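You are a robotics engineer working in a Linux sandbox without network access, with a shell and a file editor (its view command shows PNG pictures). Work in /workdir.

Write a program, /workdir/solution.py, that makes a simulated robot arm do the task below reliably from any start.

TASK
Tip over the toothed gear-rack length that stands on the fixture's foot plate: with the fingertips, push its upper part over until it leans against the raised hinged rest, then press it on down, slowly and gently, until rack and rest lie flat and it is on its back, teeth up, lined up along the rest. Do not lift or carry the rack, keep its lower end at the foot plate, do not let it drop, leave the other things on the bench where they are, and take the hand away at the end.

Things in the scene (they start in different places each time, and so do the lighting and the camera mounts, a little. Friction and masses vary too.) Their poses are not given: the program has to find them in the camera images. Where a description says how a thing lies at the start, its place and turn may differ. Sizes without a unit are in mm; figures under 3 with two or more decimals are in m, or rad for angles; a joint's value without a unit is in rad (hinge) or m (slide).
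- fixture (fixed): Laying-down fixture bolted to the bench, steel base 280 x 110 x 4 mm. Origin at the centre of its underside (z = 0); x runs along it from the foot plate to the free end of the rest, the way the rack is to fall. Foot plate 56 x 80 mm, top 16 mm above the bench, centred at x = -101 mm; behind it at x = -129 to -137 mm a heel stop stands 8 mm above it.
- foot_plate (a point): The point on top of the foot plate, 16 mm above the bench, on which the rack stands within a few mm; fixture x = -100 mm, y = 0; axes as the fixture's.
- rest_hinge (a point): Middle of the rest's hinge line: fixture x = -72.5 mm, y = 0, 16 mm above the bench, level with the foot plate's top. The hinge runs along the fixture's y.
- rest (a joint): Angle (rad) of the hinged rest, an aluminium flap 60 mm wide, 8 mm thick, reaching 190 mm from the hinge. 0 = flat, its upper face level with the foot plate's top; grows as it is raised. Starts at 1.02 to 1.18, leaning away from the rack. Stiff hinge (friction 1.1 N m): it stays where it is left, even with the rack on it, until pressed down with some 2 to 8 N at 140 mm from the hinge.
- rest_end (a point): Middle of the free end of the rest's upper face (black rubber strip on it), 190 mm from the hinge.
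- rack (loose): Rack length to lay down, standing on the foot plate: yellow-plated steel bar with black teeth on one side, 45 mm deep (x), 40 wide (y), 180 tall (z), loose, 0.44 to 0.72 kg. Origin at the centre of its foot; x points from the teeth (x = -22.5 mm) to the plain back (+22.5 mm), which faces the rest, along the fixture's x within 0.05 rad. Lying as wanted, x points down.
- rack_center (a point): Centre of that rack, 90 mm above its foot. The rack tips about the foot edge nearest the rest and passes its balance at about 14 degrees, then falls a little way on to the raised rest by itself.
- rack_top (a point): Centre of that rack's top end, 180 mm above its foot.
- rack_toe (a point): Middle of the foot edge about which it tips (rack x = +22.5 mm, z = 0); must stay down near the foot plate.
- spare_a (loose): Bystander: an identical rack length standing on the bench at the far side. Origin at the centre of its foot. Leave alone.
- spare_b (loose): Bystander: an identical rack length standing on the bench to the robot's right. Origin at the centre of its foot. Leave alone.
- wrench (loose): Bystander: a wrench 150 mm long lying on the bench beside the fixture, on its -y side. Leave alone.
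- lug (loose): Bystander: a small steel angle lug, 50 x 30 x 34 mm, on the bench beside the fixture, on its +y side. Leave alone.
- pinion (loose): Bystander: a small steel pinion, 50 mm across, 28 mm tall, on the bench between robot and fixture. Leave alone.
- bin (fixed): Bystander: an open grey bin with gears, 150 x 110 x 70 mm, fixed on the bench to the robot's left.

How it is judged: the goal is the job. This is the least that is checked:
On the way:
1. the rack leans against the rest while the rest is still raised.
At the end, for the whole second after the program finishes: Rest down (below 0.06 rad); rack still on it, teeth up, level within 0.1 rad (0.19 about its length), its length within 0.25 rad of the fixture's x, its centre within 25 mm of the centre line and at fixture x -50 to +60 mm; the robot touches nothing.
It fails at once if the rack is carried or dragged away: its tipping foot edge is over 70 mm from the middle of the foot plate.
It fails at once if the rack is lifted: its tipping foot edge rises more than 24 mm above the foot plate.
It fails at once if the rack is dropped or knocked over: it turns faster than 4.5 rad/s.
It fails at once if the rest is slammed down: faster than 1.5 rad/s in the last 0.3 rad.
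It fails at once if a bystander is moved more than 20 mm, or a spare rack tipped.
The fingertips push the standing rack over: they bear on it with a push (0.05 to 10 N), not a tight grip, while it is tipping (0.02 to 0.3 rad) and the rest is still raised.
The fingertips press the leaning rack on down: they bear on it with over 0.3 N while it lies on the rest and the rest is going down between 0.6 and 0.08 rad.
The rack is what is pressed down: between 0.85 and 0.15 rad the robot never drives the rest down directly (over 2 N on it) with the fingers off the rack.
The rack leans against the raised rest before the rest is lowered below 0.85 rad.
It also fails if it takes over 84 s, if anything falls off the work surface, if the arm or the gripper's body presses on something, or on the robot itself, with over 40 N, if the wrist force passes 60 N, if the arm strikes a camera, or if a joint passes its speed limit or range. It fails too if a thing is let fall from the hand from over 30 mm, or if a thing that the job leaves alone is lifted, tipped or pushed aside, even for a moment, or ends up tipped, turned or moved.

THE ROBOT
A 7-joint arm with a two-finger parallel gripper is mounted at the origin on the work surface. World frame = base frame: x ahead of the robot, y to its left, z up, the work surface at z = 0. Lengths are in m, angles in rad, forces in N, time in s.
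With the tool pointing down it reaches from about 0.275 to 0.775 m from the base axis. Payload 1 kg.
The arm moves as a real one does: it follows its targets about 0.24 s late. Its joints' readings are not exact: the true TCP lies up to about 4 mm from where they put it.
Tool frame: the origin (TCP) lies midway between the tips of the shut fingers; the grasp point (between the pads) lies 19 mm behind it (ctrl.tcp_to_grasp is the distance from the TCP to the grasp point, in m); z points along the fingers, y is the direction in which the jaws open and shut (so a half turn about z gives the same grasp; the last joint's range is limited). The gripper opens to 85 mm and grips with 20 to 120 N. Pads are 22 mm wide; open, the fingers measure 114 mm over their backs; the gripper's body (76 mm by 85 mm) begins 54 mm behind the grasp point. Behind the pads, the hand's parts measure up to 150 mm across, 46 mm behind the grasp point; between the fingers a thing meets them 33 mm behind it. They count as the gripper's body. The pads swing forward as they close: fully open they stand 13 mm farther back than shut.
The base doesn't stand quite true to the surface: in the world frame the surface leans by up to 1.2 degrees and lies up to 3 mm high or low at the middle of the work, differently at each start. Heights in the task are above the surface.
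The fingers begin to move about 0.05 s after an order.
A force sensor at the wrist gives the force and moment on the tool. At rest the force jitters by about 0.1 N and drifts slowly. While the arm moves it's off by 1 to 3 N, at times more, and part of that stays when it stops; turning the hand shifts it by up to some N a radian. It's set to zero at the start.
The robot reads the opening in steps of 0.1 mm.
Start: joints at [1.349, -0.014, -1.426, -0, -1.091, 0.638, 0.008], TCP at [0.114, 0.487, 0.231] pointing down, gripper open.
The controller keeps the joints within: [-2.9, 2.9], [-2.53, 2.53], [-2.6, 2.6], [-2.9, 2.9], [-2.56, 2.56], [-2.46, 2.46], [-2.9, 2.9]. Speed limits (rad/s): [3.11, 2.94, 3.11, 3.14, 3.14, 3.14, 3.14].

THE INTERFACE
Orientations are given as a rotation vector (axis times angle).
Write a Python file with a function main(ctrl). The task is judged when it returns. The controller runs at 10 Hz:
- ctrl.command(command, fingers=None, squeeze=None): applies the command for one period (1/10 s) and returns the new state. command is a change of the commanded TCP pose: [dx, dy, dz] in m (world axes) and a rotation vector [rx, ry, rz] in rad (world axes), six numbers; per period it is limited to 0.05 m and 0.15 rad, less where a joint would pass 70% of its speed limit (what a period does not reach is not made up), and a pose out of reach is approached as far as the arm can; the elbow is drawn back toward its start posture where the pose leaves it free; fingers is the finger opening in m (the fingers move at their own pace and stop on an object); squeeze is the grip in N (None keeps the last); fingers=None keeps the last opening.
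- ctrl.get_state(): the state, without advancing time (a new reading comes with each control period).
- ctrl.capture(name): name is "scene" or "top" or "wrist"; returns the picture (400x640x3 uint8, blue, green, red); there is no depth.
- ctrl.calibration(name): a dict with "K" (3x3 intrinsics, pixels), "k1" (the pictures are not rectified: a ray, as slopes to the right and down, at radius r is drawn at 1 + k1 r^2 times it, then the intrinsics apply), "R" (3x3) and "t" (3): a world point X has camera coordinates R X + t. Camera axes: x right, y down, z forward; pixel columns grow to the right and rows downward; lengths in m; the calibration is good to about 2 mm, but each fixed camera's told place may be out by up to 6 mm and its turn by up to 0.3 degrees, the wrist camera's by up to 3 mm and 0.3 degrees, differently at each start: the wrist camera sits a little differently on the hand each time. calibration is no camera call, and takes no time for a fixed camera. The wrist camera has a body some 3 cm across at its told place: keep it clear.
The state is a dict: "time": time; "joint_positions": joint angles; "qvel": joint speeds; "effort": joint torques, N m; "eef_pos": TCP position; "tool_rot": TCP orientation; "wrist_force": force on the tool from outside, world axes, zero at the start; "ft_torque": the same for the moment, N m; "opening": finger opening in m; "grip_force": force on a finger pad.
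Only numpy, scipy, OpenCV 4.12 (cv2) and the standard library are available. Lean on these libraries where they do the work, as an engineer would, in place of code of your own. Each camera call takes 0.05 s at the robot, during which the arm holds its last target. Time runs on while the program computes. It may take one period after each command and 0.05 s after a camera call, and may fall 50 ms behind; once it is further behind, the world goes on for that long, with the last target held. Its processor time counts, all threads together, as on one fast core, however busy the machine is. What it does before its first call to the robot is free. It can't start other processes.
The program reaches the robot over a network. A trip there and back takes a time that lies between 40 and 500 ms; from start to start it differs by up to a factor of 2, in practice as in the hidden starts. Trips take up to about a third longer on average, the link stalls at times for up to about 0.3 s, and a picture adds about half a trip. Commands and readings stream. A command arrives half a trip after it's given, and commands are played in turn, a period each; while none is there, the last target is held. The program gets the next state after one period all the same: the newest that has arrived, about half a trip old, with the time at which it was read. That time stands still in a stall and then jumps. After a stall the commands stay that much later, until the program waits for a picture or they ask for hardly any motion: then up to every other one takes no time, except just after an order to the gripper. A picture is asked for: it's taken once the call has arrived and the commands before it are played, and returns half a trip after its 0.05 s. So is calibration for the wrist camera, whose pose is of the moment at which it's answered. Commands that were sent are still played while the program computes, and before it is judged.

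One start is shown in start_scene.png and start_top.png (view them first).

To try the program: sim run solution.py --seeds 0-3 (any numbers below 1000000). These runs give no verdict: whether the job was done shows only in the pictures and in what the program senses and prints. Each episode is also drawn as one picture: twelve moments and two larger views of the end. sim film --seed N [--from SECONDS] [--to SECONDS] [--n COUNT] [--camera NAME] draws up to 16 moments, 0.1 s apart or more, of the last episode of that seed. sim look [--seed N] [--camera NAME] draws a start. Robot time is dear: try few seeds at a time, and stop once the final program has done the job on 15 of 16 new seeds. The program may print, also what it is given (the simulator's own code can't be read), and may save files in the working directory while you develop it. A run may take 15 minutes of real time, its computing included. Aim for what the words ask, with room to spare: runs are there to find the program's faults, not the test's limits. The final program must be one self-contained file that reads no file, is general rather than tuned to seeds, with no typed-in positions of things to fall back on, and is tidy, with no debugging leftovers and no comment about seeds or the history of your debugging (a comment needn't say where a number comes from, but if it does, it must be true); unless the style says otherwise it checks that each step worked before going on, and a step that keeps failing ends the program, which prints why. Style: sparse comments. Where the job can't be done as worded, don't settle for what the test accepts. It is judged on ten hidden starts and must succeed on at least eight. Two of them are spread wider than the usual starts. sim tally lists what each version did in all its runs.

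View /workdir/start_scene.png

View /workdir/start_top.png

```bash
cd /workdir; ls -la; sim --help; sim run --help; sim film --help; sim look --help; python3 -V; nproc
```

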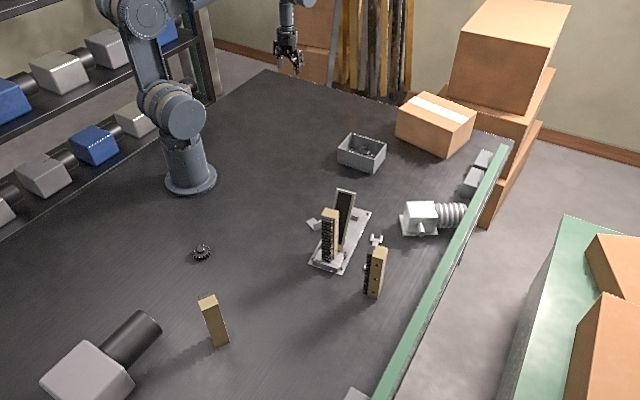

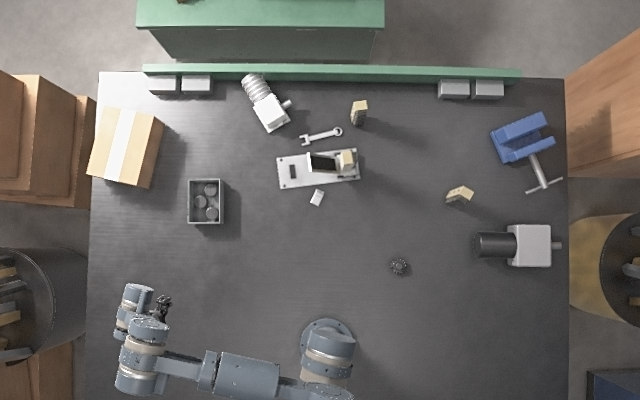

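```text
total 700
drwxr-xr-x  3 agent agent   4096 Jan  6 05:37 .
drwxr-xr-x 23 root  root    4096 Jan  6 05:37 ..
drwxr-xr-x  2 agent agent   4096 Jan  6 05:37 pics
-rw-r--r--  1 agent agent 373285 Jan  1  1970 start_scene.png
-rw-r--r--  1 agent agent 324247 Jan  1  1970 start_top.png
usage: sim [-h] {run,look,film,tally} ...

positional arguments:
  {run,look,film,tally}

options:
  -h, --help            show this help message and exit
usage: sim run [-h] [--seeds SEEDS] [--film] program

positional arguments:
  program

options:
  -h, --help     show this help message and exit
  --seeds SEEDS
  --film
usage: sim film [-h] [--seed SEED] [--from START] [--to STOP] [--n N]
                [--camera CAMERA]

options:
  -h, --help       show this help message and exit
  --seed SEED
  --from START
  --to STOP
  --n N
  --camera CAMERA
usage: sim look [-h] [--seed SEED] [--camera CAMERA]

options:
  -h, --help       show this help message and exit
  --seed SEED
  --camera CAMERA
Python 3.13.15
4
```

```bash
cd /workdir; for s in 1 2 3 4 5 6; do sim look --seed $s --camera top; done; sim look --seed 1 --camera wrist; sim look --seed 1; ls pics; sim tally
```

```text
picture: /workdir/pics/look_1.png
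picture: /workdir/pics/look_2.png
picture: /workdir/pics/look_3.png
picture: /workdir/pics/look_4.png
picture: /workdir/pics/look_5.png
picture: /workdir/pics/look_6.png
picture: /workdir/pics/look_7.png
picture: /workdir/pics/look_8.png
look_1.png
look_2.png
look_3.png
look_4.png
look_5.png
look_6.png
look_7.png
look_8.png
no runs yet
```

```bash
cd /workdir; python3 -c "
import cv2,numpy as np
im=[cv2.imread(f'pics/look_{i}.png') for i in range(1,9)]
print([i.shape for i in im])
cv2.imwrite('m.png',np.vstack([np.hstack(im[i:i+2]) for i in range(0,8,2)]))
"
```

View /workdir/m.png

```text
[(400, 640, 3), (400, 640, 3), (400, 640, 3), (400, 640, 3), (400, 640, 3), (400, 640, 3), (400, 640, 3), (400, 640, 3)]
```

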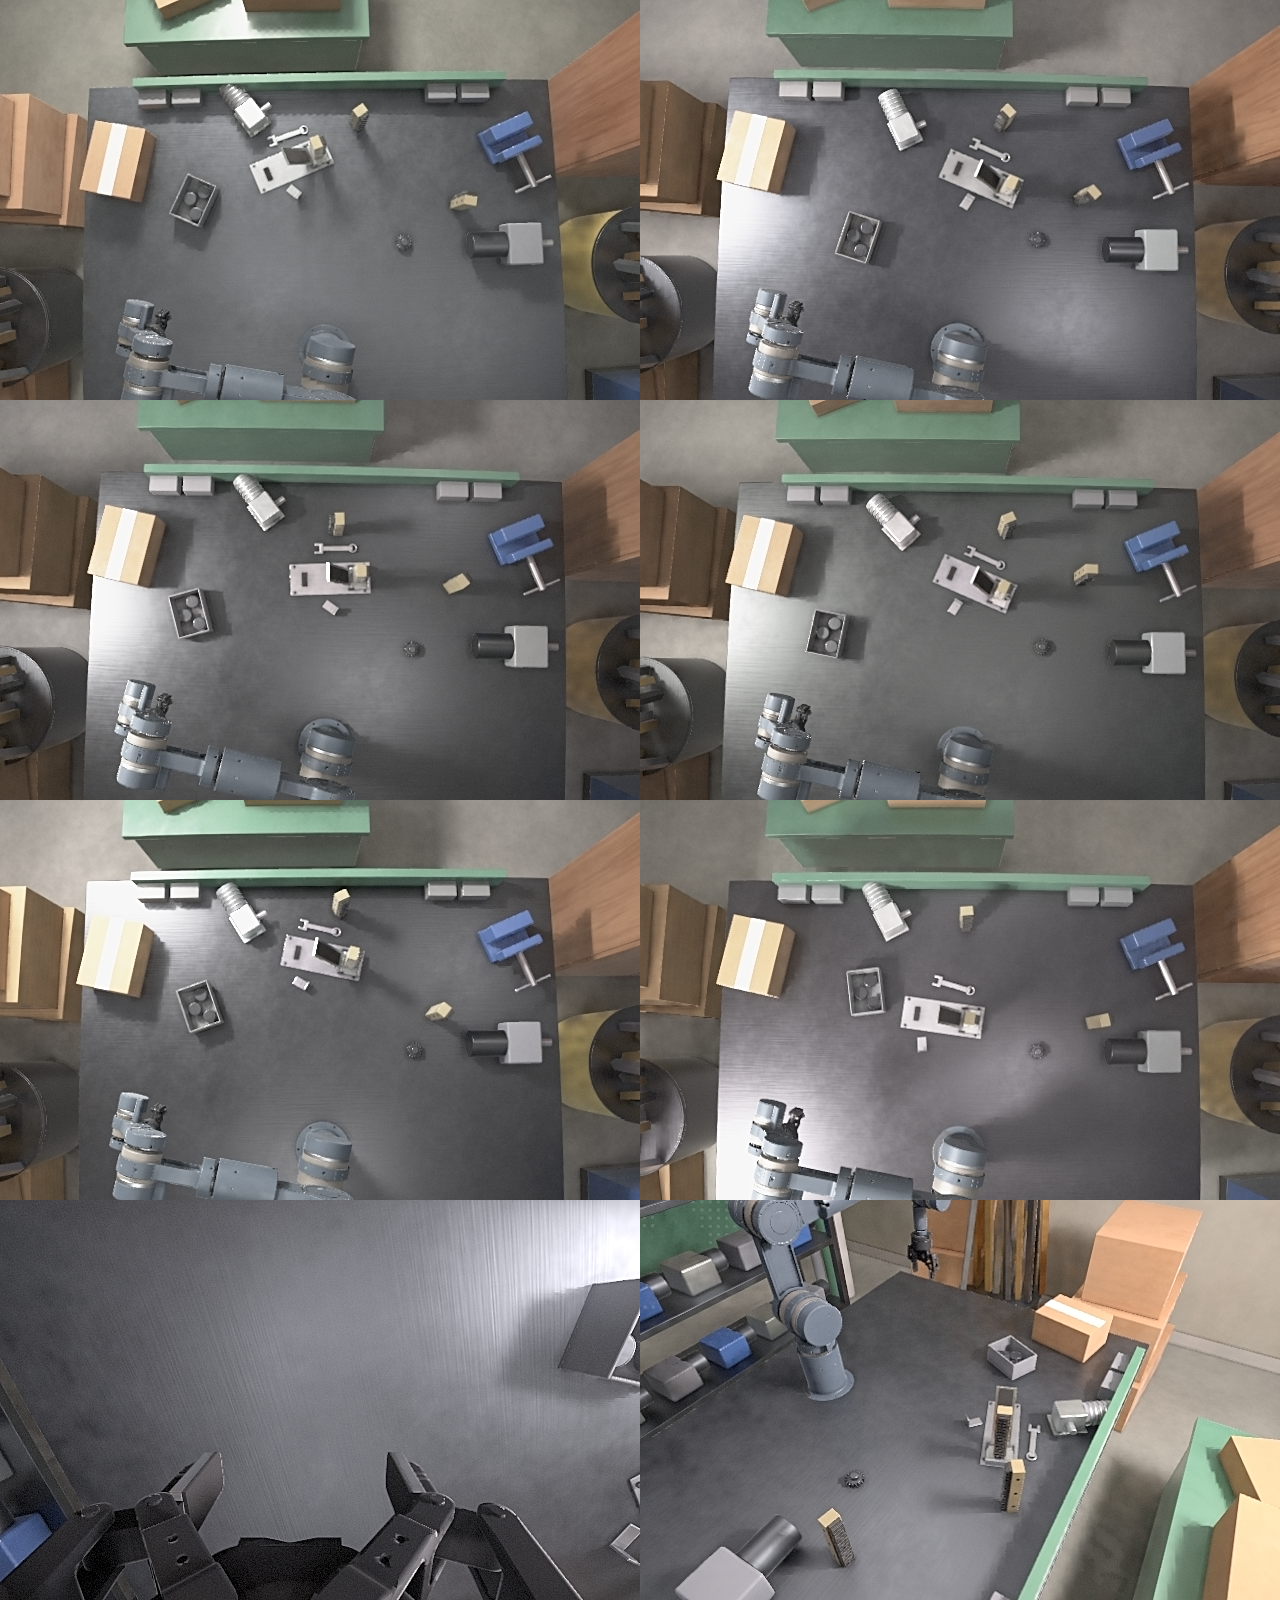

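```bash
cd /workdir; mkdir -p data; cat > grab.py <<'E'
import numpy as np, cv2, pickle, os, time
def main(ctrl):
    d={'state':ctrl.get_state()}
    for n in ('top','scene','wrist'):
        d[n]=(ctrl.capture(n),ctrl.calibration(n))
    k=len([f for f in os.listdir('/workdir/data') if f.startswith('g')])
    pickle.dump(d,open(f'/workdir/data/g{k}_{os.getpid()}.pkl','wb'))
    np.set_printoptions(precision=4,suppress=True)
    print(d['state'],ctrl.get_state()['time'],ctrl.tcp_to_grasp)
    for n in ('top','scene','wrist'):
        c=d[n][1]; print(n,c,-np.array(c['R']).T@c['t'])
E
sim run grab.py --seeds 1-2; ls data pics
```

```text
seed 1: ran (2.29 s)
  peaks (forces smoothed over 0.04 s; joint_speed as a share of its limit): {'wrist_N': 0.03, 'joint_speed': 0.0}
  printed:
    {'time': 0.0, 'joint_positions': array([ 1.3486, -0.0137, -1.4268,  0.0001, -1.0915,  0.6384,  0.0076]), 'qvel': array([-0.0006, -0.    ,  0.0007,  0.0006,  0.0003,  0.0003,  0.0001]), 'effort': array([ -0.497 , -28.2577,  28.9618,  -1.1191,   1.9656,   0.007 ,
             0.0112]), 'eef_pos': array([0.1138, 0.4865, 0.2307]), 'tool_rot': array([ 2.4608,  1.9516, -0.0017]), 'wrist_force': array([0., 0., 0.]), 'ft_torque': array([ 0.0031, -0.0071,  0.0021]), 'grip_force': 0.0, 'opening': 0.08542799999999999} 0.9167 0.0187
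    top {'K': array([[526.9669,   0.    , 314.0889],
           [  0.    , 526.9669, 192.0742],
           [  0.    ,   0.    ,   1.    ]]), 'k1': -0.1094310688187535, 'R': array([[-0.0201, -0.9998, -0.003 ],
           [-0.9949,  0.0203, -0.0992],
           [ 0.0992,  0.001 , -0.9951]]), 't': array([0.0486, 0.5399, 1.7927])} [0.3602 0.0358 1.8375]
    scene {'K': array([[422.7124,   0.    , 316.9023],
           [  0.    , 422.7124, 201.1594],
           [  0.    ,   0.    ,   1.    ]]), 'k1': 0.021271852468696412, 'R': array([[ 0.8616,  0.5076, -0.0081],
           [ 0.3417, -0.5916, -0.7302],
           [-0.3754,  0.6264, -0.6832]]), 't': array([-0.4716, -0.062 ,  1.5433])} [ 1.0069 -0.764   1.0053]
    wrist {'K': array([[277.7426,   0.    , 323.3062],
           [  0.    , 277.7426, 202.398 ],
           [  0.    ,   0.    ,   1.    ]]), 'k1': -0.022374420286992776, 'R': array([[ 0.9738, -0.2276, -0.0005],
           [-0.218 , -0.9332,  0.2855],
           [-0.0654, -0.2779, -0.9584]]), 't': array([-0.0083,  0.4417,  0.5228])} [0.1386 0.5556 0.3749]
seed 2: ran (2.3 s)
  peaks (forces smoothed over 0.04 s; joint_speed as a share of its limit): {'wrist_N': 0.02, 'joint_speed': 0.0}
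  printed:
    {'time': 0.0, 'joint_positions': array([ 1.3486, -0.0137, -1.4268,  0.0001, -1.0915,  0.6384,  0.0076]), 'qvel': array([ 0.0004,  0.0001,  0.0005, -0.0003, -0.0004,  0.0003,  0.0001]), 'effort': array([  0.0534, -28.9838,  28.9421,  -1.0557,   1.8713,   0.0436,
            -0.002 ]), 'eef_pos': array([0.1138, 0.4865, 0.2307]), 'tool_rot': array([ 2.4608,  1.9516, -0.0017]), 'wrist_force': array([0., 0., 0.]), 'ft_torque': array([ 0.0008,  0.0041, -0.0022]), 'grip_force': 0.0, 'opening': 0.08542799999999999} 0.925 0.0187
    top {'K': array([[526.9669,   0.    , 314.0889],
           [  0.    , 526.9669, 192.0742],
           [  0.    ,   0.    ,   1.    ]]), 'k1': -0.1094310688187535, 'R': array([[ 0.0145, -0.9999,  0.0046],
           [-0.993 , -0.015 , -0.1175],
           [ 0.1176, -0.0028, -0.9931]]), 't': array([0.0119, 0.5488, 1.7868])} [0.3347 0.0252 1.8388]
    scene {'K': array([[422.7124,   0.    , 316.9023],
           [  0.    , 422.7124, 201.1594],
           [  0.    ,   0.    ,   1.    ]]), 'k1': 0.021271852468696412, 'R': array([[ 0.8585,  0.5127, -0.0076],
           [ 0.3577, -0.6095, -0.7075],
           [-0.3673,  0.6047, -0.7067]]), 't': array([-0.4679, -0.0907,  1.5488])} [ 1.0031 -0.7519  1.0268]
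    wrist {'K': array([[277.7426,   0.    , 323.3062],
           [  0.    , 277.7426, 202.398 ],
           [  0.    ,   0.    ,   1.    ]]), 'k1': -0.022374420286992776, 'R': array([[ 0.9738, -0.2276, -0.0005],
           [-0.218 , -0.9332,  0.2855],
           [-0.0654, -0.2779, -0.9584]]), 't': array([-0.0083,  0.4417,  0.5228])} [0.1386 0.5556 0.3749]
2 run
data:
g0_1245.pkl
g1_1244.pkl

pics:
look_1.png
look_2.png
look_3.png
look_4.png
look_5.png
look_6.png
look_7.png
look_8.png
```

```bash
cd /workdir; python3 -c "
import cv2,numpy as np
im=[cv2.imread(f'pics/look_{i}.png') for i in range(1,7)]
im=[cv2.resize(i[90:250,220:420],None,fx=3,fy=3,interpolation=cv2.INTER_CUBIC) for i in im]
cv2.imwrite('m.png',np.vstack([np.hstack(im[i:i+3]) for i in range(0,6,3)]))
"
```

View /workdir/m.png

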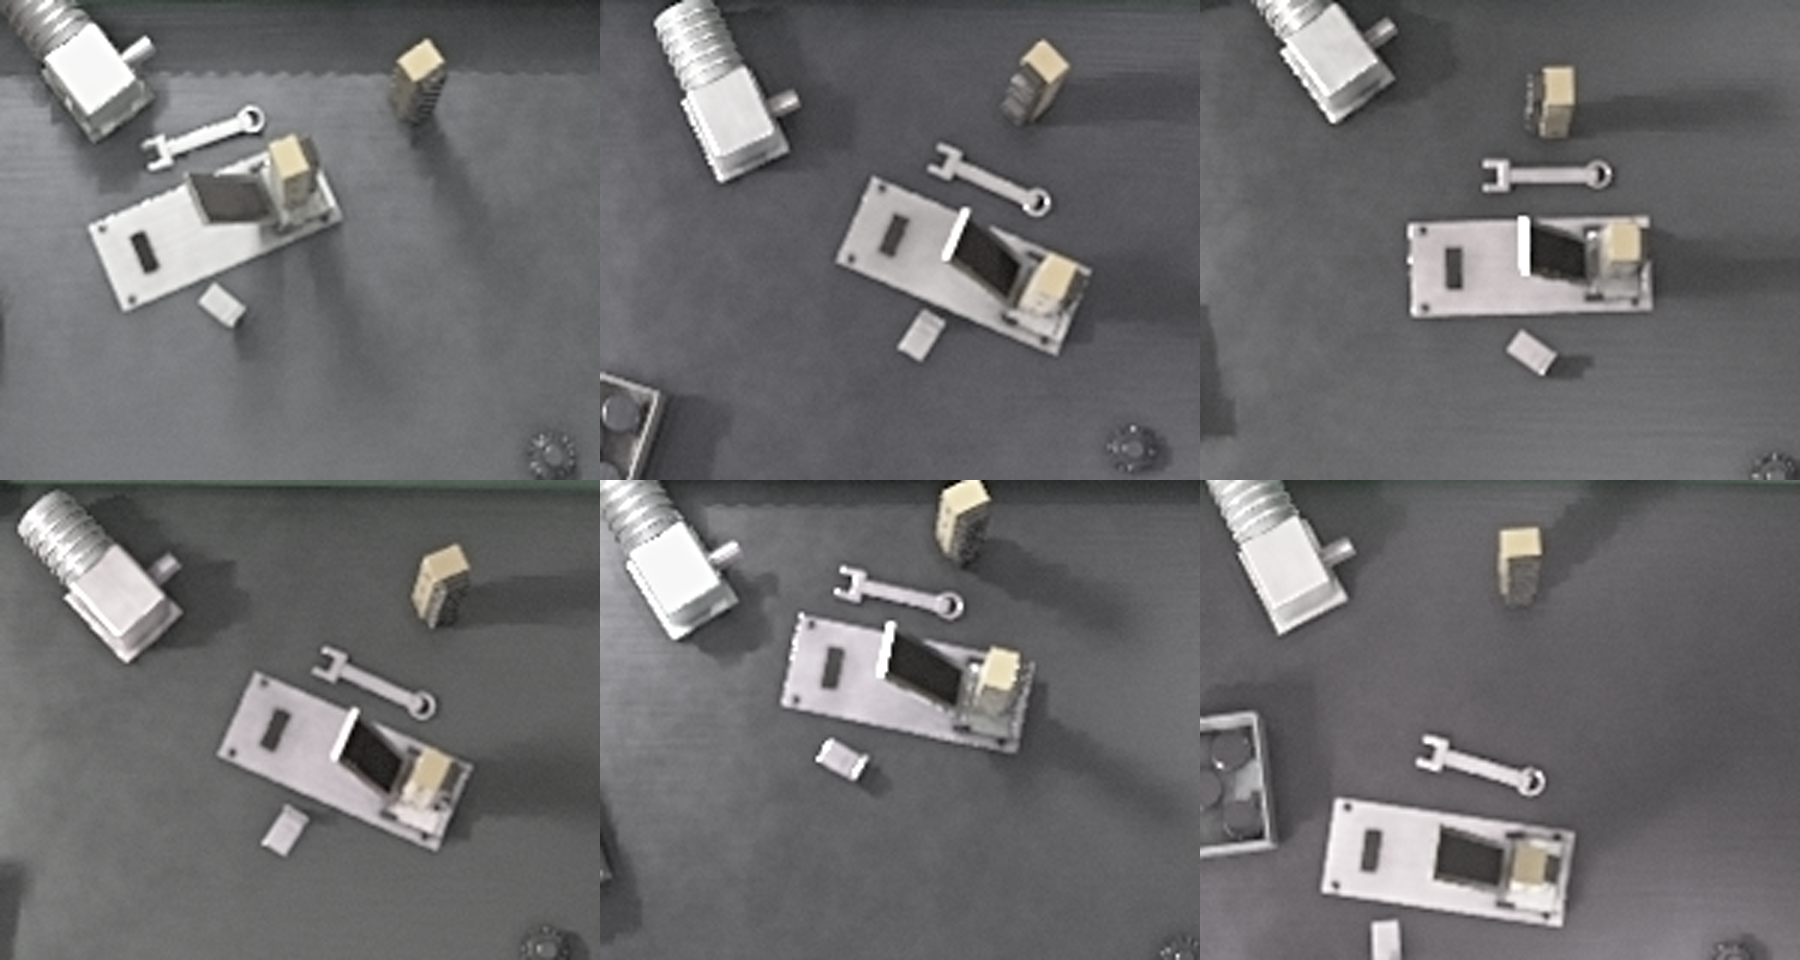

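```bash
cd /workdir; cat > base.py <<'E'
import cv2
import numpy as np
from scipy.ndimage import map_coordinates
from scipy.optimize import least_squares
from scipy.spatial.transform import Rotation as Rot

DT = 0.1
PLATE = np.array([0.140, 0.055, 0.004])
RACK_TOP = np.array([-0.100, 0.0, 0.196])

class Failure(Exception):
    pass

class View:
    def __init__(self, image, cal):
        self.image = image
        self.K, self.R, self.t = (np.asarray(cal[k], float) for k in "KRt")
        self.k1 = cal["k1"]
        self.eye = -self.R.T @ self.t
        blue, green, red = cv2.split(cv2.GaussianBlur(image.astype(np.float32), (0, 0), 0.6))
        self.light = np.log((blue + green + red) / 3 + 20)
        self.yellow = (np.minimum(red, green) - blue) / (red + 30)

    def project(self, points):
        c = points @ self.R.T + self.t
        s = c[..., :2] / c[..., 2:]
        s = s * (1 + self.k1 * np.sum(s * s, axis=-1, keepdims=True))
        return s * np.diag(self.K)[:2] + self.K[:2, 2]

    def sample(self, channel, px):
        return map_coordinates(channel, [px[..., 1], px[..., 0]], order=1, mode="nearest")

class Frame:
    def __init__(self, origin, rot):
        self.origin, self.rot = np.asarray(origin, float), rot
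    def to_world(self, p):
        return self.rot.apply(p) + self.origin
    def to_local(self, p):
        return self.rot.apply(p - self.origin, inverse=True)

def find_fixture(view):
    cell, half = 0.004, 125
    ticks = np.arange(-half, half + 1) * cell
    middle = np.array([0.525, 0.0, PLATE[2]])
    grid = np.stack([*np.meshgrid(ticks, ticks), np.zeros((len(ticks),) * 2)], -1) + middle
    light = view.sample(view.light, view.project(grid))
    yellow = cv2.blur(view.sample(view.yellow, view.project(grid + [0, 0, RACK_TOP[2] - PLATE[2]])), (7, 7))
    a, b = np.rint(PLATE[:2] / cell).astype(int)
    back = round(-RACK_TOP[0] / cell)
    best = (-np.inf,)
    for yaw in np.arange(0, 180, 2.5):
        M = cv2.getRotationMatrix2D((half, half), yaw, 1)
        g, y = (cv2.warpAffine(im, M, im.shape, borderMode=cv2.BORDER_REPLICATE) for im in (light, yellow))
        gx = cv2.blur(np.clip(cv2.Sobel(g, -1, 1, 0), -1, 1), (1, 2 * b - 1))
        gy = cv2.blur(np.clip(cv2.Sobel(g, -1, 0, 1), -1, 1), (2 * a - 1, 1))
        outline = (np.roll(gx, a, 1) - np.roll(gx, -a, 1) + 2 * np.roll(gy, b, 0) - 2 * np.roll(gy, -b, 0)) / 6
        for sign in (1, -1):
            score = outline + 2 * np.clip(np.roll(y, sign * back, 1), 0, 0.15)
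            _, value, _, (u, v) = cv2.minMaxLoc(score)
            if value > best[0]:
                turn = Rot.from_euler("z", yaw, degrees=True)
                best = (value, middle + turn.apply([ticks[u], ticks[v], -PLATE[2]]), np.radians(yaw) + (sign < 0) * np.pi)
    return Frame(best[1], Rot.from_euler("z", best[2])), best[0]
E
cat > t1.py <<'E'
from base import *
import pickle,glob,time
ds=[pickle.load(open(f,'rb')) for f in sorted(glob.glob('data/g*'))]
for im,cal in [d['top'] for d in ds]+[(cv2.imread(f'pics/look_{i}.png'),ds[0]['top'][1]) for i in range(1,7)]+[(cv2.imread('start_top.png'),ds[0]['top'][1])]:
    t=time.process_time();f,s=find_fixture(View(im,cal));print(f.origin,np.degrees(f.rot.as_rotvec()[2]),s,time.process_time()-t)
E
python3 t1.py
```

```text
[ 0.60577613 -0.07675426  0.        ] 67.5 1.1700282096862793 0.09403978400000002
[0.64463347 0.11882691 0.        ] 112.5 1.0625232458114624 0.08607786699999997
[0.65310452 0.10387123 0.        ] 115.0 1.0147055387496948 0.08432715699999993
[ 0.60577613 -0.07675426  0.        ] 67.5 1.1653779745101929 0.08214001800000004
[ 0.60249796 -0.03265066  0.        ] 92.49999999999999 1.2032055854797363 0.0833206070000001
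[ 0.58603044 -0.05125705  0.        ] 67.5 1.167898416519165 0.08332597799999997
[ 6.74224511e-01 -6.00377523e-03  8.67361738e-19] 80.0 1.0511939525604248 0.08444690700000002
[0.46436911 0.06043091 0.        ] 82.5 1.1876181364059448 0.08205968900000005
[0.63708603 0.00668737 0.        ] 97.50000000000001 1.1052465438842773 0.08241266799999991
```

```bash
cd /workdir; cat base.py > ex1.py; cat >> ex1.py <<'E'

import pickle, os
class Arm:
    def __init__(self, ctrl):
        self.ctrl = ctrl
        self.state = ctrl.get_state()
        self.pos = np.array(self.state["eef_pos"]); self.rot = Rot.from_rotvec(self.state["tool_rot"])
        self.log=[]
    def step(self, pos=None, rot=None, **grip):
        pos = self.pos if pos is None else pos
        rot = self.rot if rot is None else rot
        self.state = self.ctrl.command(np.r_[pos - self.pos, (rot * self.rot.inv()).as_rotvec()], **grip)
        self.pos, self.rot = pos, rot
        self.log.append((pos,self.state))
    def move(self, pos, rot=None, speed=0.2):
        p0, r0 = self.pos, self.rot
        turn = np.zeros(3) if rot is None else (rot * r0.inv()).as_rotvec()
        n = int(np.ceil(1.5 * max(np.linalg.norm(pos - p0) / speed, np.linalg.norm(turn) / 0.6, 0.3) / DT))
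        for u in np.arange(1, n + 1) / n:
            s = u * u * (3 - 2 * u)
            self.step(p0 + s * (pos - p0), Rot.from_rotvec(s * turn) * r0)
    def wait(self, t):
        for _ in range(round(t / DT)): self.step()

def main(ctrl):
    np.set_printoptions(precision=4,suppress=True,linewidth=200)
    arm=Arm(ctrl); d={'views':[]}
    def look(n):
        im=ctrl.capture(n); cal=ctrl.calibration(n); d['views'].append((n,im,cal)); return View(im,cal)
    fx,s=find_fixture(look('top')); look('scene'); d['fx']=(fx.origin,fx.rot.as_rotvec())
    hand=lambda t: fx.rot*Rot.from_euler('y',-t)*Rot.from_euler('x',np.pi)
    arm.step(fingers=0.0)
    arm.move(arm.pos+[0,0,0.08])
    for p,t in [((-0.12,0,0.30),0.44),((-0.15,0.08,0.25),0.44),((-0.15,-0.08,0.25),0.44),((-0.17,0,0.25),0.44),((-0.17,0,0.17),0.44)]:
        arm.move(fx.to_world(np.array(p)),hand(t)); arm.wait(1.0); look('wrist')
        st=arm.state; print(st['time'],st['eef_pos']-arm.pos,(Rot.from_rotvec(st['tool_rot'])*arm.rot.inv()).as_rotvec(),st['joint_positions'],st['wrist_force'])
    look('scene');look('top')
    d['log']=arm.log
    pickle.dump(d,open(f'/workdir/data/e1_{fx.origin[0]:.3f}.pkl','wb'))
E
sim run ex1.py --seeds 1,2; ls data pics
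```

```text
seed 1: ran (19.43 s, 0.08 s of it while the program computed)
  peaks (forces smoothed over 0.04 s; joint_speed as a share of its limit): {'wrist_N': 0.96, 'joint_speed': 0.51}
  printed:
    7.9667 [ 0.0003  0.     -0.0021] [ 0.0032  0.0042 -0.0006] [-0.1936  0.8372 -0.4184  0.4273 -0.6271  1.4764 -1.9768] [ 2.569  1.115 -1.642]
    10.2167 [-0.0003  0.0006  0.0003] [0.0015 0.0014 0.0002] [-0.2944  0.6173 -0.7698  0.3749 -0.7952  1.2228 -2.1394] [ 2.4561  1.21   -1.7406]
    12.875 [-0.0123  0.0003 -0.0024] [ 0.001  -0.0068 -0.0035] [-0.1346  1.2835  0.0094  0.4312 -0.01    2.0419 -1.9298] [ 2.0801  1.5323 -1.4844]
    15.0167 [-0.012   0.0005  0.0017] [-0.0001 -0.0132 -0.0018] [-0.2352  0.7992 -0.5976  0.3876 -0.419   1.5539 -2.0875] [ 2.0962  0.644  -1.1716]
    17.0667 [-0.0124  0.0005 -0.0024] [ 0.0014 -0.0072 -0.0023] [-0.2429  0.8408 -0.661   0.3723 -0.5746  1.3091 -2.1338] [ 1.8507  1.1495 -1.7354]
seed 2: ran (19.95 s, 0.08 s of it while the program computed)
  peaks (forces smoothed over 0.04 s; joint_speed as a share of its limit): {'wrist_N': 0.77, 'joint_speed': 0.24}
  printed:
    8.3583 [0.0001 0.0004 0.0007] [ 0.0012 -0.0006  0.    ] [-0.6237  0.2782 -1.0638  0.4511 -0.9854  0.8904 -1.6809] [-0.4598 -0.4934 -0.4588]
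    10.6167 [0.0003 0.0004 0.0007] [ 0.0013 -0.0007  0.0001] [-0.7164  0.0681 -1.3746  0.4317 -1.0943  0.7294 -1.8115] [-0.1926 -0.7601 -0.2871]
    13.3667 [0.     0.0002 0.0008] [ 0.0009 -0.0007 -0.0001] [-0.6315  0.5474 -0.854   0.443  -0.8454  0.9799 -1.7148] [-0.4702 -0.5916 -0.3011]
    15.5 [0.0003 0.0004 0.0006] [ 0.0014 -0.0006  0.0001] [-0.7004  0.3129 -1.1216  0.4343 -0.9725  0.8521 -1.793 ] [-0.2838 -0.2163  0.0841]
    17.55 [ 0.0005 -0.0001  0.0008] [ 0.0003 -0.0016 -0.0006] [-0.6973  0.3437 -1.2441  0.4226 -0.9465  0.7357 -1.8549] [-0.3722 -0.4578 -0.4299]
seed 1 drawn, picture: /workdir/pics/film_4_1.png
seed 2 drawn, picture: /workdir/pics/film_4_2.png
2 run
data:
e1_0.606.pkl
e1_0.645.pkl
g0_1245.pkl
g1_1244.pkl

pics:
film_4_1.png
film_4_2.png
look_1.png
look_2.png
look_3.png
look_4.png
look_5.png
look_6.png
look_7.png
look_8.png
```

```bash
cd /workdir; python3 -c "
import cv2,numpy as np,pickle,glob
np.set_printoptions(precision=3,suppress=True,linewidth=200)
for k,f in enumerate(sorted(glob.glob('data/e1*'))):
    d=pickle.load(open(f,'rb'));im=[v[1] for v in d['views'][2:8]]
    cv2.imwrite(f'm{k}.png',np.vstack([np.hstack(im[i:i+2]) for i in range(0,6,2)]))
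    print(d['fx'])
    for p,s in d['log'][::4]: print(round(s['time'],2),p,s['eef_pos']-p,s['joint_positions'],s['wrist_force'])
"
```

View /workdir/m0.png

View /workdir/m1.png

View /workdir/pics/film_4_1.png

```text
(array([ 0.606, -0.077,  0.   ]), array([0.   , 0.   , 1.178]))
0.66 [0.114 0.487 0.231] [0. 0. 0.] [ 1.349 -0.014 -1.427  0.    -1.091  0.638  0.008] [ 0.189  0.028 -0.062]
1.06 [0.114 0.487 0.29 ] [-0.    -0.    -0.057] [ 1.349 -0.014 -1.422  0.    -1.092  0.644  0.008] [-0.245 -0.386 -0.589]
1.46 [0.115 0.484 0.311] [-0.001  0.004 -0.017] [ 1.349 -0.014 -1.298  0.    -1.11   0.739  0.008] [ 0.686  0.277 -0.613]
1.86 [0.126 0.468 0.31 ] [-0.011  0.017 -0.001] [ 1.345 -0.009 -1.261  0.    -1.119  0.771  0.004] [-0.206 -0.066 -0.746]
2.25 [0.146 0.438 0.31 ] [-0.02   0.03   0.001] [ 1.315 -0.061 -1.306  0.    -1.138  0.748 -0.022] [-0.786 -0.227  0.069]
2.66 [0.173 0.396 0.309] [-0.026  0.041  0.001] [ 1.255 -0.152 -1.385  0.    -1.173  0.703 -0.075] [-0.772  0.3   -0.64 ]
3.06 [0.207 0.345 0.308] [-0.032  0.05   0.002] [ 1.157 -0.264 -1.478  0.004 -1.217  0.651 -0.16 ] [-0.675 -0.447  0.303]
3.45 [0.246 0.287 0.308] [-0.037  0.058  0.002] [ 1.014 -0.382 -1.569  0.021 -1.262  0.602 -0.286] [-0.512  0.463  0.129]
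3.86 [0.288 0.224 0.307] [-0.04   0.062  0.002] [ 0.801 -0.49  -1.646  0.057 -1.304  0.562 -0.472] [-0.117 -0.633  1.083]
4.26 [0.331 0.158 0.305] [-0.042  0.064  0.002] [ 0.531 -0.552 -1.691  0.114 -1.328  0.54  -0.706] [ 1.083 -0.312  0.053]
4.66 [0.375 0.092 0.304] [-0.044  0.065  0.003] [ 0.234 -0.555 -1.7    0.186 -1.33   0.537 -0.962] [-0.354 -0.233  0.825]
5.06 [0.417 0.028 0.303] [-0.044  0.063  0.001] [-0.033 -0.482 -1.669  0.254 -1.3    0.56  -1.194] [-0.478 -0.488 -0.665]
5.46 [ 0.457 -0.032  0.302] [-0.042  0.06   0.001] [-0.24  -0.358 -1.595  0.308 -1.249  0.602 -1.376] [-0.472 -0.794 -0.449]
5.86 [ 0.492 -0.085  0.302] [-0.038  0.054  0.001] [-0.387 -0.209 -1.492  0.351 -1.189  0.656 -1.504] [-0.638 -1.758 -0.067]
6.24 [ 0.522 -0.13   0.301] [-0.033  0.047  0.001] [-0.485 -0.064 -1.378  0.384 -1.131  0.715 -1.585] [-0.608 -0.905 -0.314]
6.66 [ 0.544 -0.163  0.3  ] [-0.025  0.034  0.001] [-0.555  0.078 -1.255  0.413 -1.074  0.781 -1.638] [-0.735 -1.303 -0.757]
7.06 [ 0.557 -0.183  0.3  ] [-0.014  0.021  0.001] [-0.596  0.193 -1.147  0.435 -1.025  0.841 -1.665] [ 0.014 -0.447 -0.297]
7.46 [ 0.56  -0.188  0.3  ] [-0.003  0.006  0.001] [-0.618  0.26  -1.081  0.448 -0.995  0.878 -1.678] [-0.09  -0.551 -0.268]
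7.86 [ 0.56  -0.188  0.3  ] [-0.     0.001  0.001] [-0.623  0.277 -1.065  0.451 -0.987  0.889 -1.681] [-0.519 -0.646 -0.22 ]
8.26 [ 0.56  -0.188  0.3  ] [0.    0.    0.001] [-0.624  0.278 -1.064  0.451 -0.986  0.89  -1.681] [-0.28  -0.521 -0.481]
9.12 [ 0.533 -0.187  0.284] [ 0.027 -0.001  0.017] [-0.624  0.278 -1.064  0.451 -0.985  0.891 -1.682] [-0.151 -0.438  0.045]
9.52 [ 0.478 -0.185  0.252] [ 0.054 -0.001  0.031] [-0.654  0.205 -1.177  0.45  -1.023  0.832 -1.727] [-0.276 -1.224 -0.499]
9.92 [ 0.474 -0.185  0.25 ] [0.008 0.001 0.005] [-0.709  0.086 -1.351  0.438 -1.082  0.746 -1.799] [-0.84  -1.163 -0.524]
10.32 [ 0.474 -0.185  0.25 ] [0.001 0.    0.001] [-0.716  0.069 -1.373  0.432 -1.093  0.731 -1.811] [ 0.042 -0.585 -0.744]
11.17 [ 0.477 -0.186  0.25 ] [-0.002  0.001  0.001] [-0.717  0.068 -1.375  0.432 -1.096  0.728 -1.811] [-0.209 -0.761 -0.312]
11.57 [ 0.523 -0.205  0.25 ] [-0.045  0.017  0.001] [-0.716  0.08  -1.361  0.432 -1.089  0.732 -1.809] [-0.724 -0.64  -0.582]
11.97 [ 0.589 -0.232  0.25 ] [-0.063  0.024  0.001] [-0.684  0.233 -1.206  0.432 -1.016  0.796 -1.779] [-0.296  0.149  0.609]
12.37 [ 0.622 -0.246  0.25 ] [-0.034  0.011  0.   ] [-0.65   0.436 -0.982  0.434 -0.914  0.902 -1.739] [-0.587 -0.024 -0.483]
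12.75 [ 0.622 -0.246  0.25 ] [-0.003 -0.    -0.   ] [-0.634  0.541 -0.861  0.44  -0.856  0.969 -1.717] [ 0.3   -0.457 -0.155]
13.16 [ 0.622 -0.246  0.25 ] [-0.     0.     0.001] [-0.632  0.547 -0.854  0.443 -0.847  0.979 -1.715] [-0.507 -0.547 -0.376]
14.01 [ 0.606 -0.244  0.25 ] [ 0.017 -0.002  0.001] [-0.631  0.547 -0.854  0.443 -0.843  0.982 -1.715] [-0.381 -0.689 -0.382]
14.41 [ 0.545 -0.234  0.25 ] [ 0.057 -0.005 -0.001] [-0.645  0.487 -0.93   0.443 -0.877  0.945 -1.735] [ 0.487 -1.123 -0.408]
14.81 [ 0.541 -0.234  0.25 ] [0.009 0.002 0.001] [-0.691  0.335 -1.1    0.44  -0.957  0.867 -1.784] [-0.608 -0.401 -0.392]
15.21 [ 0.541 -0.234  0.25 ] [0.001 0.001 0.   ] [-0.7    0.315 -1.121  0.435 -0.971  0.853 -1.793] [-0.112 -0.254 -0.306]
16.05 [ 0.541 -0.234  0.244] [0.    0.    0.007] [-0.701  0.313 -1.122  0.434 -0.973  0.851 -1.793] [-0.302 -0.313 -0.097]
16.45 [ 0.541 -0.234  0.176] [-0.     0.     0.063] [-0.701  0.313 -1.144  0.431 -0.973  0.829 -1.805] [-0.422 -0.554 -0.134]
16.79 [ 0.541 -0.234  0.17 ] [-0.001 -0.     0.015] [-0.7    0.334 -1.228  0.424 -0.952  0.758 -1.844] [-0.517 -1.058 -1.078]
17.23 [ 0.541 -0.234  0.17 ] [ 0.    -0.     0.002] [-0.697  0.343 -1.244  0.423 -0.947  0.737 -1.855] [-0.21 -0.41 -0.42]
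(array([0.645, 0.119, 0.   ]), array([0.   , 0.   , 1.963]))
0.66 [0.114 0.487 0.231] [-0. -0.  0.] [ 1.349 -0.014 -1.427  0.    -1.091  0.638  0.008] [ 0.136 -0.056 -0.165]
1.07 [0.114 0.487 0.29 ] [-0.    -0.    -0.058] [ 1.349 -0.014 -1.423  0.    -1.092  0.643  0.008] [-0.268  0.031 -0.765]
1.47 [0.116 0.485 0.311] [-0.002  0.004 -0.017] [ 1.349 -0.014 -1.298  0.    -1.11   0.739  0.008] [ 0.44   0.764 -0.214]
1.87 [0.132 0.472 0.31 ] [-0.015  0.013 -0.001] [ 1.342 -0.009 -1.261  0.    -1.118  0.772 -0.003] [-0.513  0.511  0.787]
2.27 [0.161 0.448 0.31 ] [-0.027  0.023  0.001] [ 1.297 -0.05  -1.296  0.005 -1.131  0.751 -0.063] [0.574 0.241 0.364]
2.66 [0.201 0.414 0.309] [-0.039  0.033  0.001] [ 1.215 -0.111 -1.352  0.018 -1.152  0.716 -0.172] [0.277 0.172 0.688]
3.07 [0.25  0.373 0.308] [-0.047  0.04   0.002] [ 1.084 -0.18  -1.413  0.042 -1.175  0.678 -0.339] [-0.332  0.103 -0.401]
3.47 [0.305 0.328 0.307] [-0.054  0.045  0.002] [ 0.91  -0.232 -1.459  0.081 -1.191  0.65  -0.553] [ 0.557  0.367 -0.211]
3.87 [0.364 0.279 0.306] [-0.058  0.048  0.002] [ 0.699 -0.246 -1.475  0.134 -1.195  0.641 -0.806] [ 0.383  0.489 -1.345]
4.27 [0.425 0.228 0.305] [-0.062  0.049  0.001] [ 0.48  -0.209 -1.455  0.194 -1.183  0.656 -1.071] [ 1.751  0.131 -0.595]
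4.67 [0.485 0.179 0.304] [-0.062  0.049  0.002] [ 0.282 -0.109 -1.379  0.25  -1.148  0.705 -1.318] [ 1.833 -0.137 -1.545]
5.07 [0.541 0.132 0.303] [-0.059  0.046  0.002] [ 0.123  0.036 -1.257  0.297 -1.098  0.783 -1.527] [ 0.839  0.234 -0.915]
5.45 [0.592 0.09  0.302] [-0.055  0.044  0.003] [ 0.008  0.198 -1.105  0.333 -1.038  0.882 -1.686] [ 1.959  0.745 -1.675]
5.87 [0.634 0.055 0.301] [-0.045  0.036  0.003] [-0.082  0.385 -0.913  0.364 -0.961  1.012 -1.812] [ 2.251  1.042 -1.302]
6.27 [0.667 0.028 0.3  ] [-0.034  0.027  0.003] [-0.139  0.558 -0.722  0.39  -0.874  1.155 -1.894] [ 1.79   1.236 -0.96 ]
6.67 [0.686 0.012 0.3  ] [-0.021  0.016  0.003] [-0.175  0.707 -0.551  0.411 -0.777  1.3   -1.943] [ 1.665  0.758 -0.914]
7.07 [0.691 0.008 0.3  ] [-0.006  0.004  0.002] [-0.191  0.811 -0.432  0.425 -0.688  1.418 -1.967] [ 2.394  0.913 -1.683]
7.47 [0.691 0.008 0.3  ] [-0.     0.001  0.001] [-0.194  0.837 -0.407  0.427 -0.646  1.464 -1.975] [ 2.066  1.073 -1.227]
7.87 [0.691 0.008 0.3  ] [ 0.001  0.    -0.001] [-0.194  0.837 -0.415  0.427 -0.63   1.475 -1.976] [ 1.956  1.319 -1.556]
8.72 [ 0.671 -0.01   0.284] [0.02  0.019 0.016] [-0.193  0.828 -0.428  0.426 -0.618  1.482 -1.979] [ 2.323  1.325 -1.65 ]
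9.12 [ 0.631 -0.048  0.252] [0.038 0.037 0.031] [-0.224  0.736 -0.572  0.406 -0.685  1.38  -2.04 ] [ 1.907  1.797 -1.038]
9.53 [ 0.628 -0.05   0.25 ] [0.005 0.007 0.005] [-0.283  0.625 -0.756  0.378 -0.769  1.252 -2.127] [ 1.413  1.144 -2.043]
9.93 [ 0.628 -0.05   0.25 ] [0.001 0.001 0.001] [-0.293  0.617 -0.77   0.375 -0.789  1.227 -2.139] [ 1.848  1.384 -1.498]
10.78 [ 0.631 -0.049  0.25 ] [-0.003 -0.001  0.002] [-0.295  0.617 -0.765  0.375 -0.801  1.218 -2.139] [ 2.216  1.225 -1.774]
11.18 [ 0.684 -0.027  0.25 ] [-0.049 -0.023  0.001] [-0.292  0.641 -0.737  0.375 -0.792  1.23  -2.13 ] [ 1.394  0.783 -1.304]
11.57 [0.753 0.001 0.25 ] [-0.065 -0.031  0.001] [-0.24   0.829 -0.505  0.394 -0.668  1.377 -2.06 ] [ 1.601  1.069 -1.599]
11.97 [0.776 0.011 0.25 ] [-0.021 -0.014  0.001] [-0.167  1.186 -0.078  0.423 -0.245  1.829 -1.958] [ 2.881  0.08  -0.908]
12.38 [0.776 0.011 0.25 ] [-0.012 -0.002 -0.003] [-0.137  1.282  0.008  0.429 -0.02   2.033 -1.931] [ 2.006  0.95  -1.724]
12.77 [0.776 0.011 0.25 ] [-0.012  0.    -0.002] [-0.135  1.283  0.009  0.431 -0.01   2.042 -1.93 ] [ 1.735  1.124 -1.175]
13.62 [ 0.75  -0.008  0.25 ] [ 0.014  0.02  -0.003] [-0.135  1.28   0.002  0.431 -0.01   2.039 -1.931] [ 1.681  1.029 -1.414]
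14.02 [ 0.71  -0.038  0.25 ] [ 0.029  0.034 -0.004] [-0.168  0.98  -0.418  0.408 -0.135  1.823 -2.019] [ 2.435  0.715 -2.146]
14.41 [ 0.71  -0.038  0.25 ] [-0.008  0.007 -0.003] [-0.22   0.804 -0.628  0.392 -0.294  1.65  -2.083] [ 1.759  1.606 -1.568]
14.82 [ 0.71  -0.038  0.25 ] [-0.013  0.001 -0.003] [-0.233  0.798 -0.616  0.388 -0.386  1.577 -2.088] [ 2.093  1.005 -1.752]
15.67 [ 0.71  -0.038  0.229] [-0.012 -0.     0.018] [-0.239  0.817 -0.571  0.388 -0.47   1.518 -2.083] [ 2.     1.148 -1.793]
16.07 [ 0.71  -0.038  0.17 ] [-0.011  0.002  0.052] [-0.24   0.817 -0.612  0.387 -0.496  1.45  -2.101] [ 1.465  0.887 -2.331]
16.47 [ 0.71  -0.038  0.17 ] [-0.012  0.001  0.002] [-0.241  0.829 -0.68   0.374 -0.529  1.348 -2.132] [ 2.05   1.37  -2.251]
16.87 [ 0.71  -0.038  0.17 ] [-0.013  0.001 -0.003] [-0.242  0.837 -0.671  0.372 -0.561  1.319 -2.134] [ 2.314  1.268 -1.679]
```

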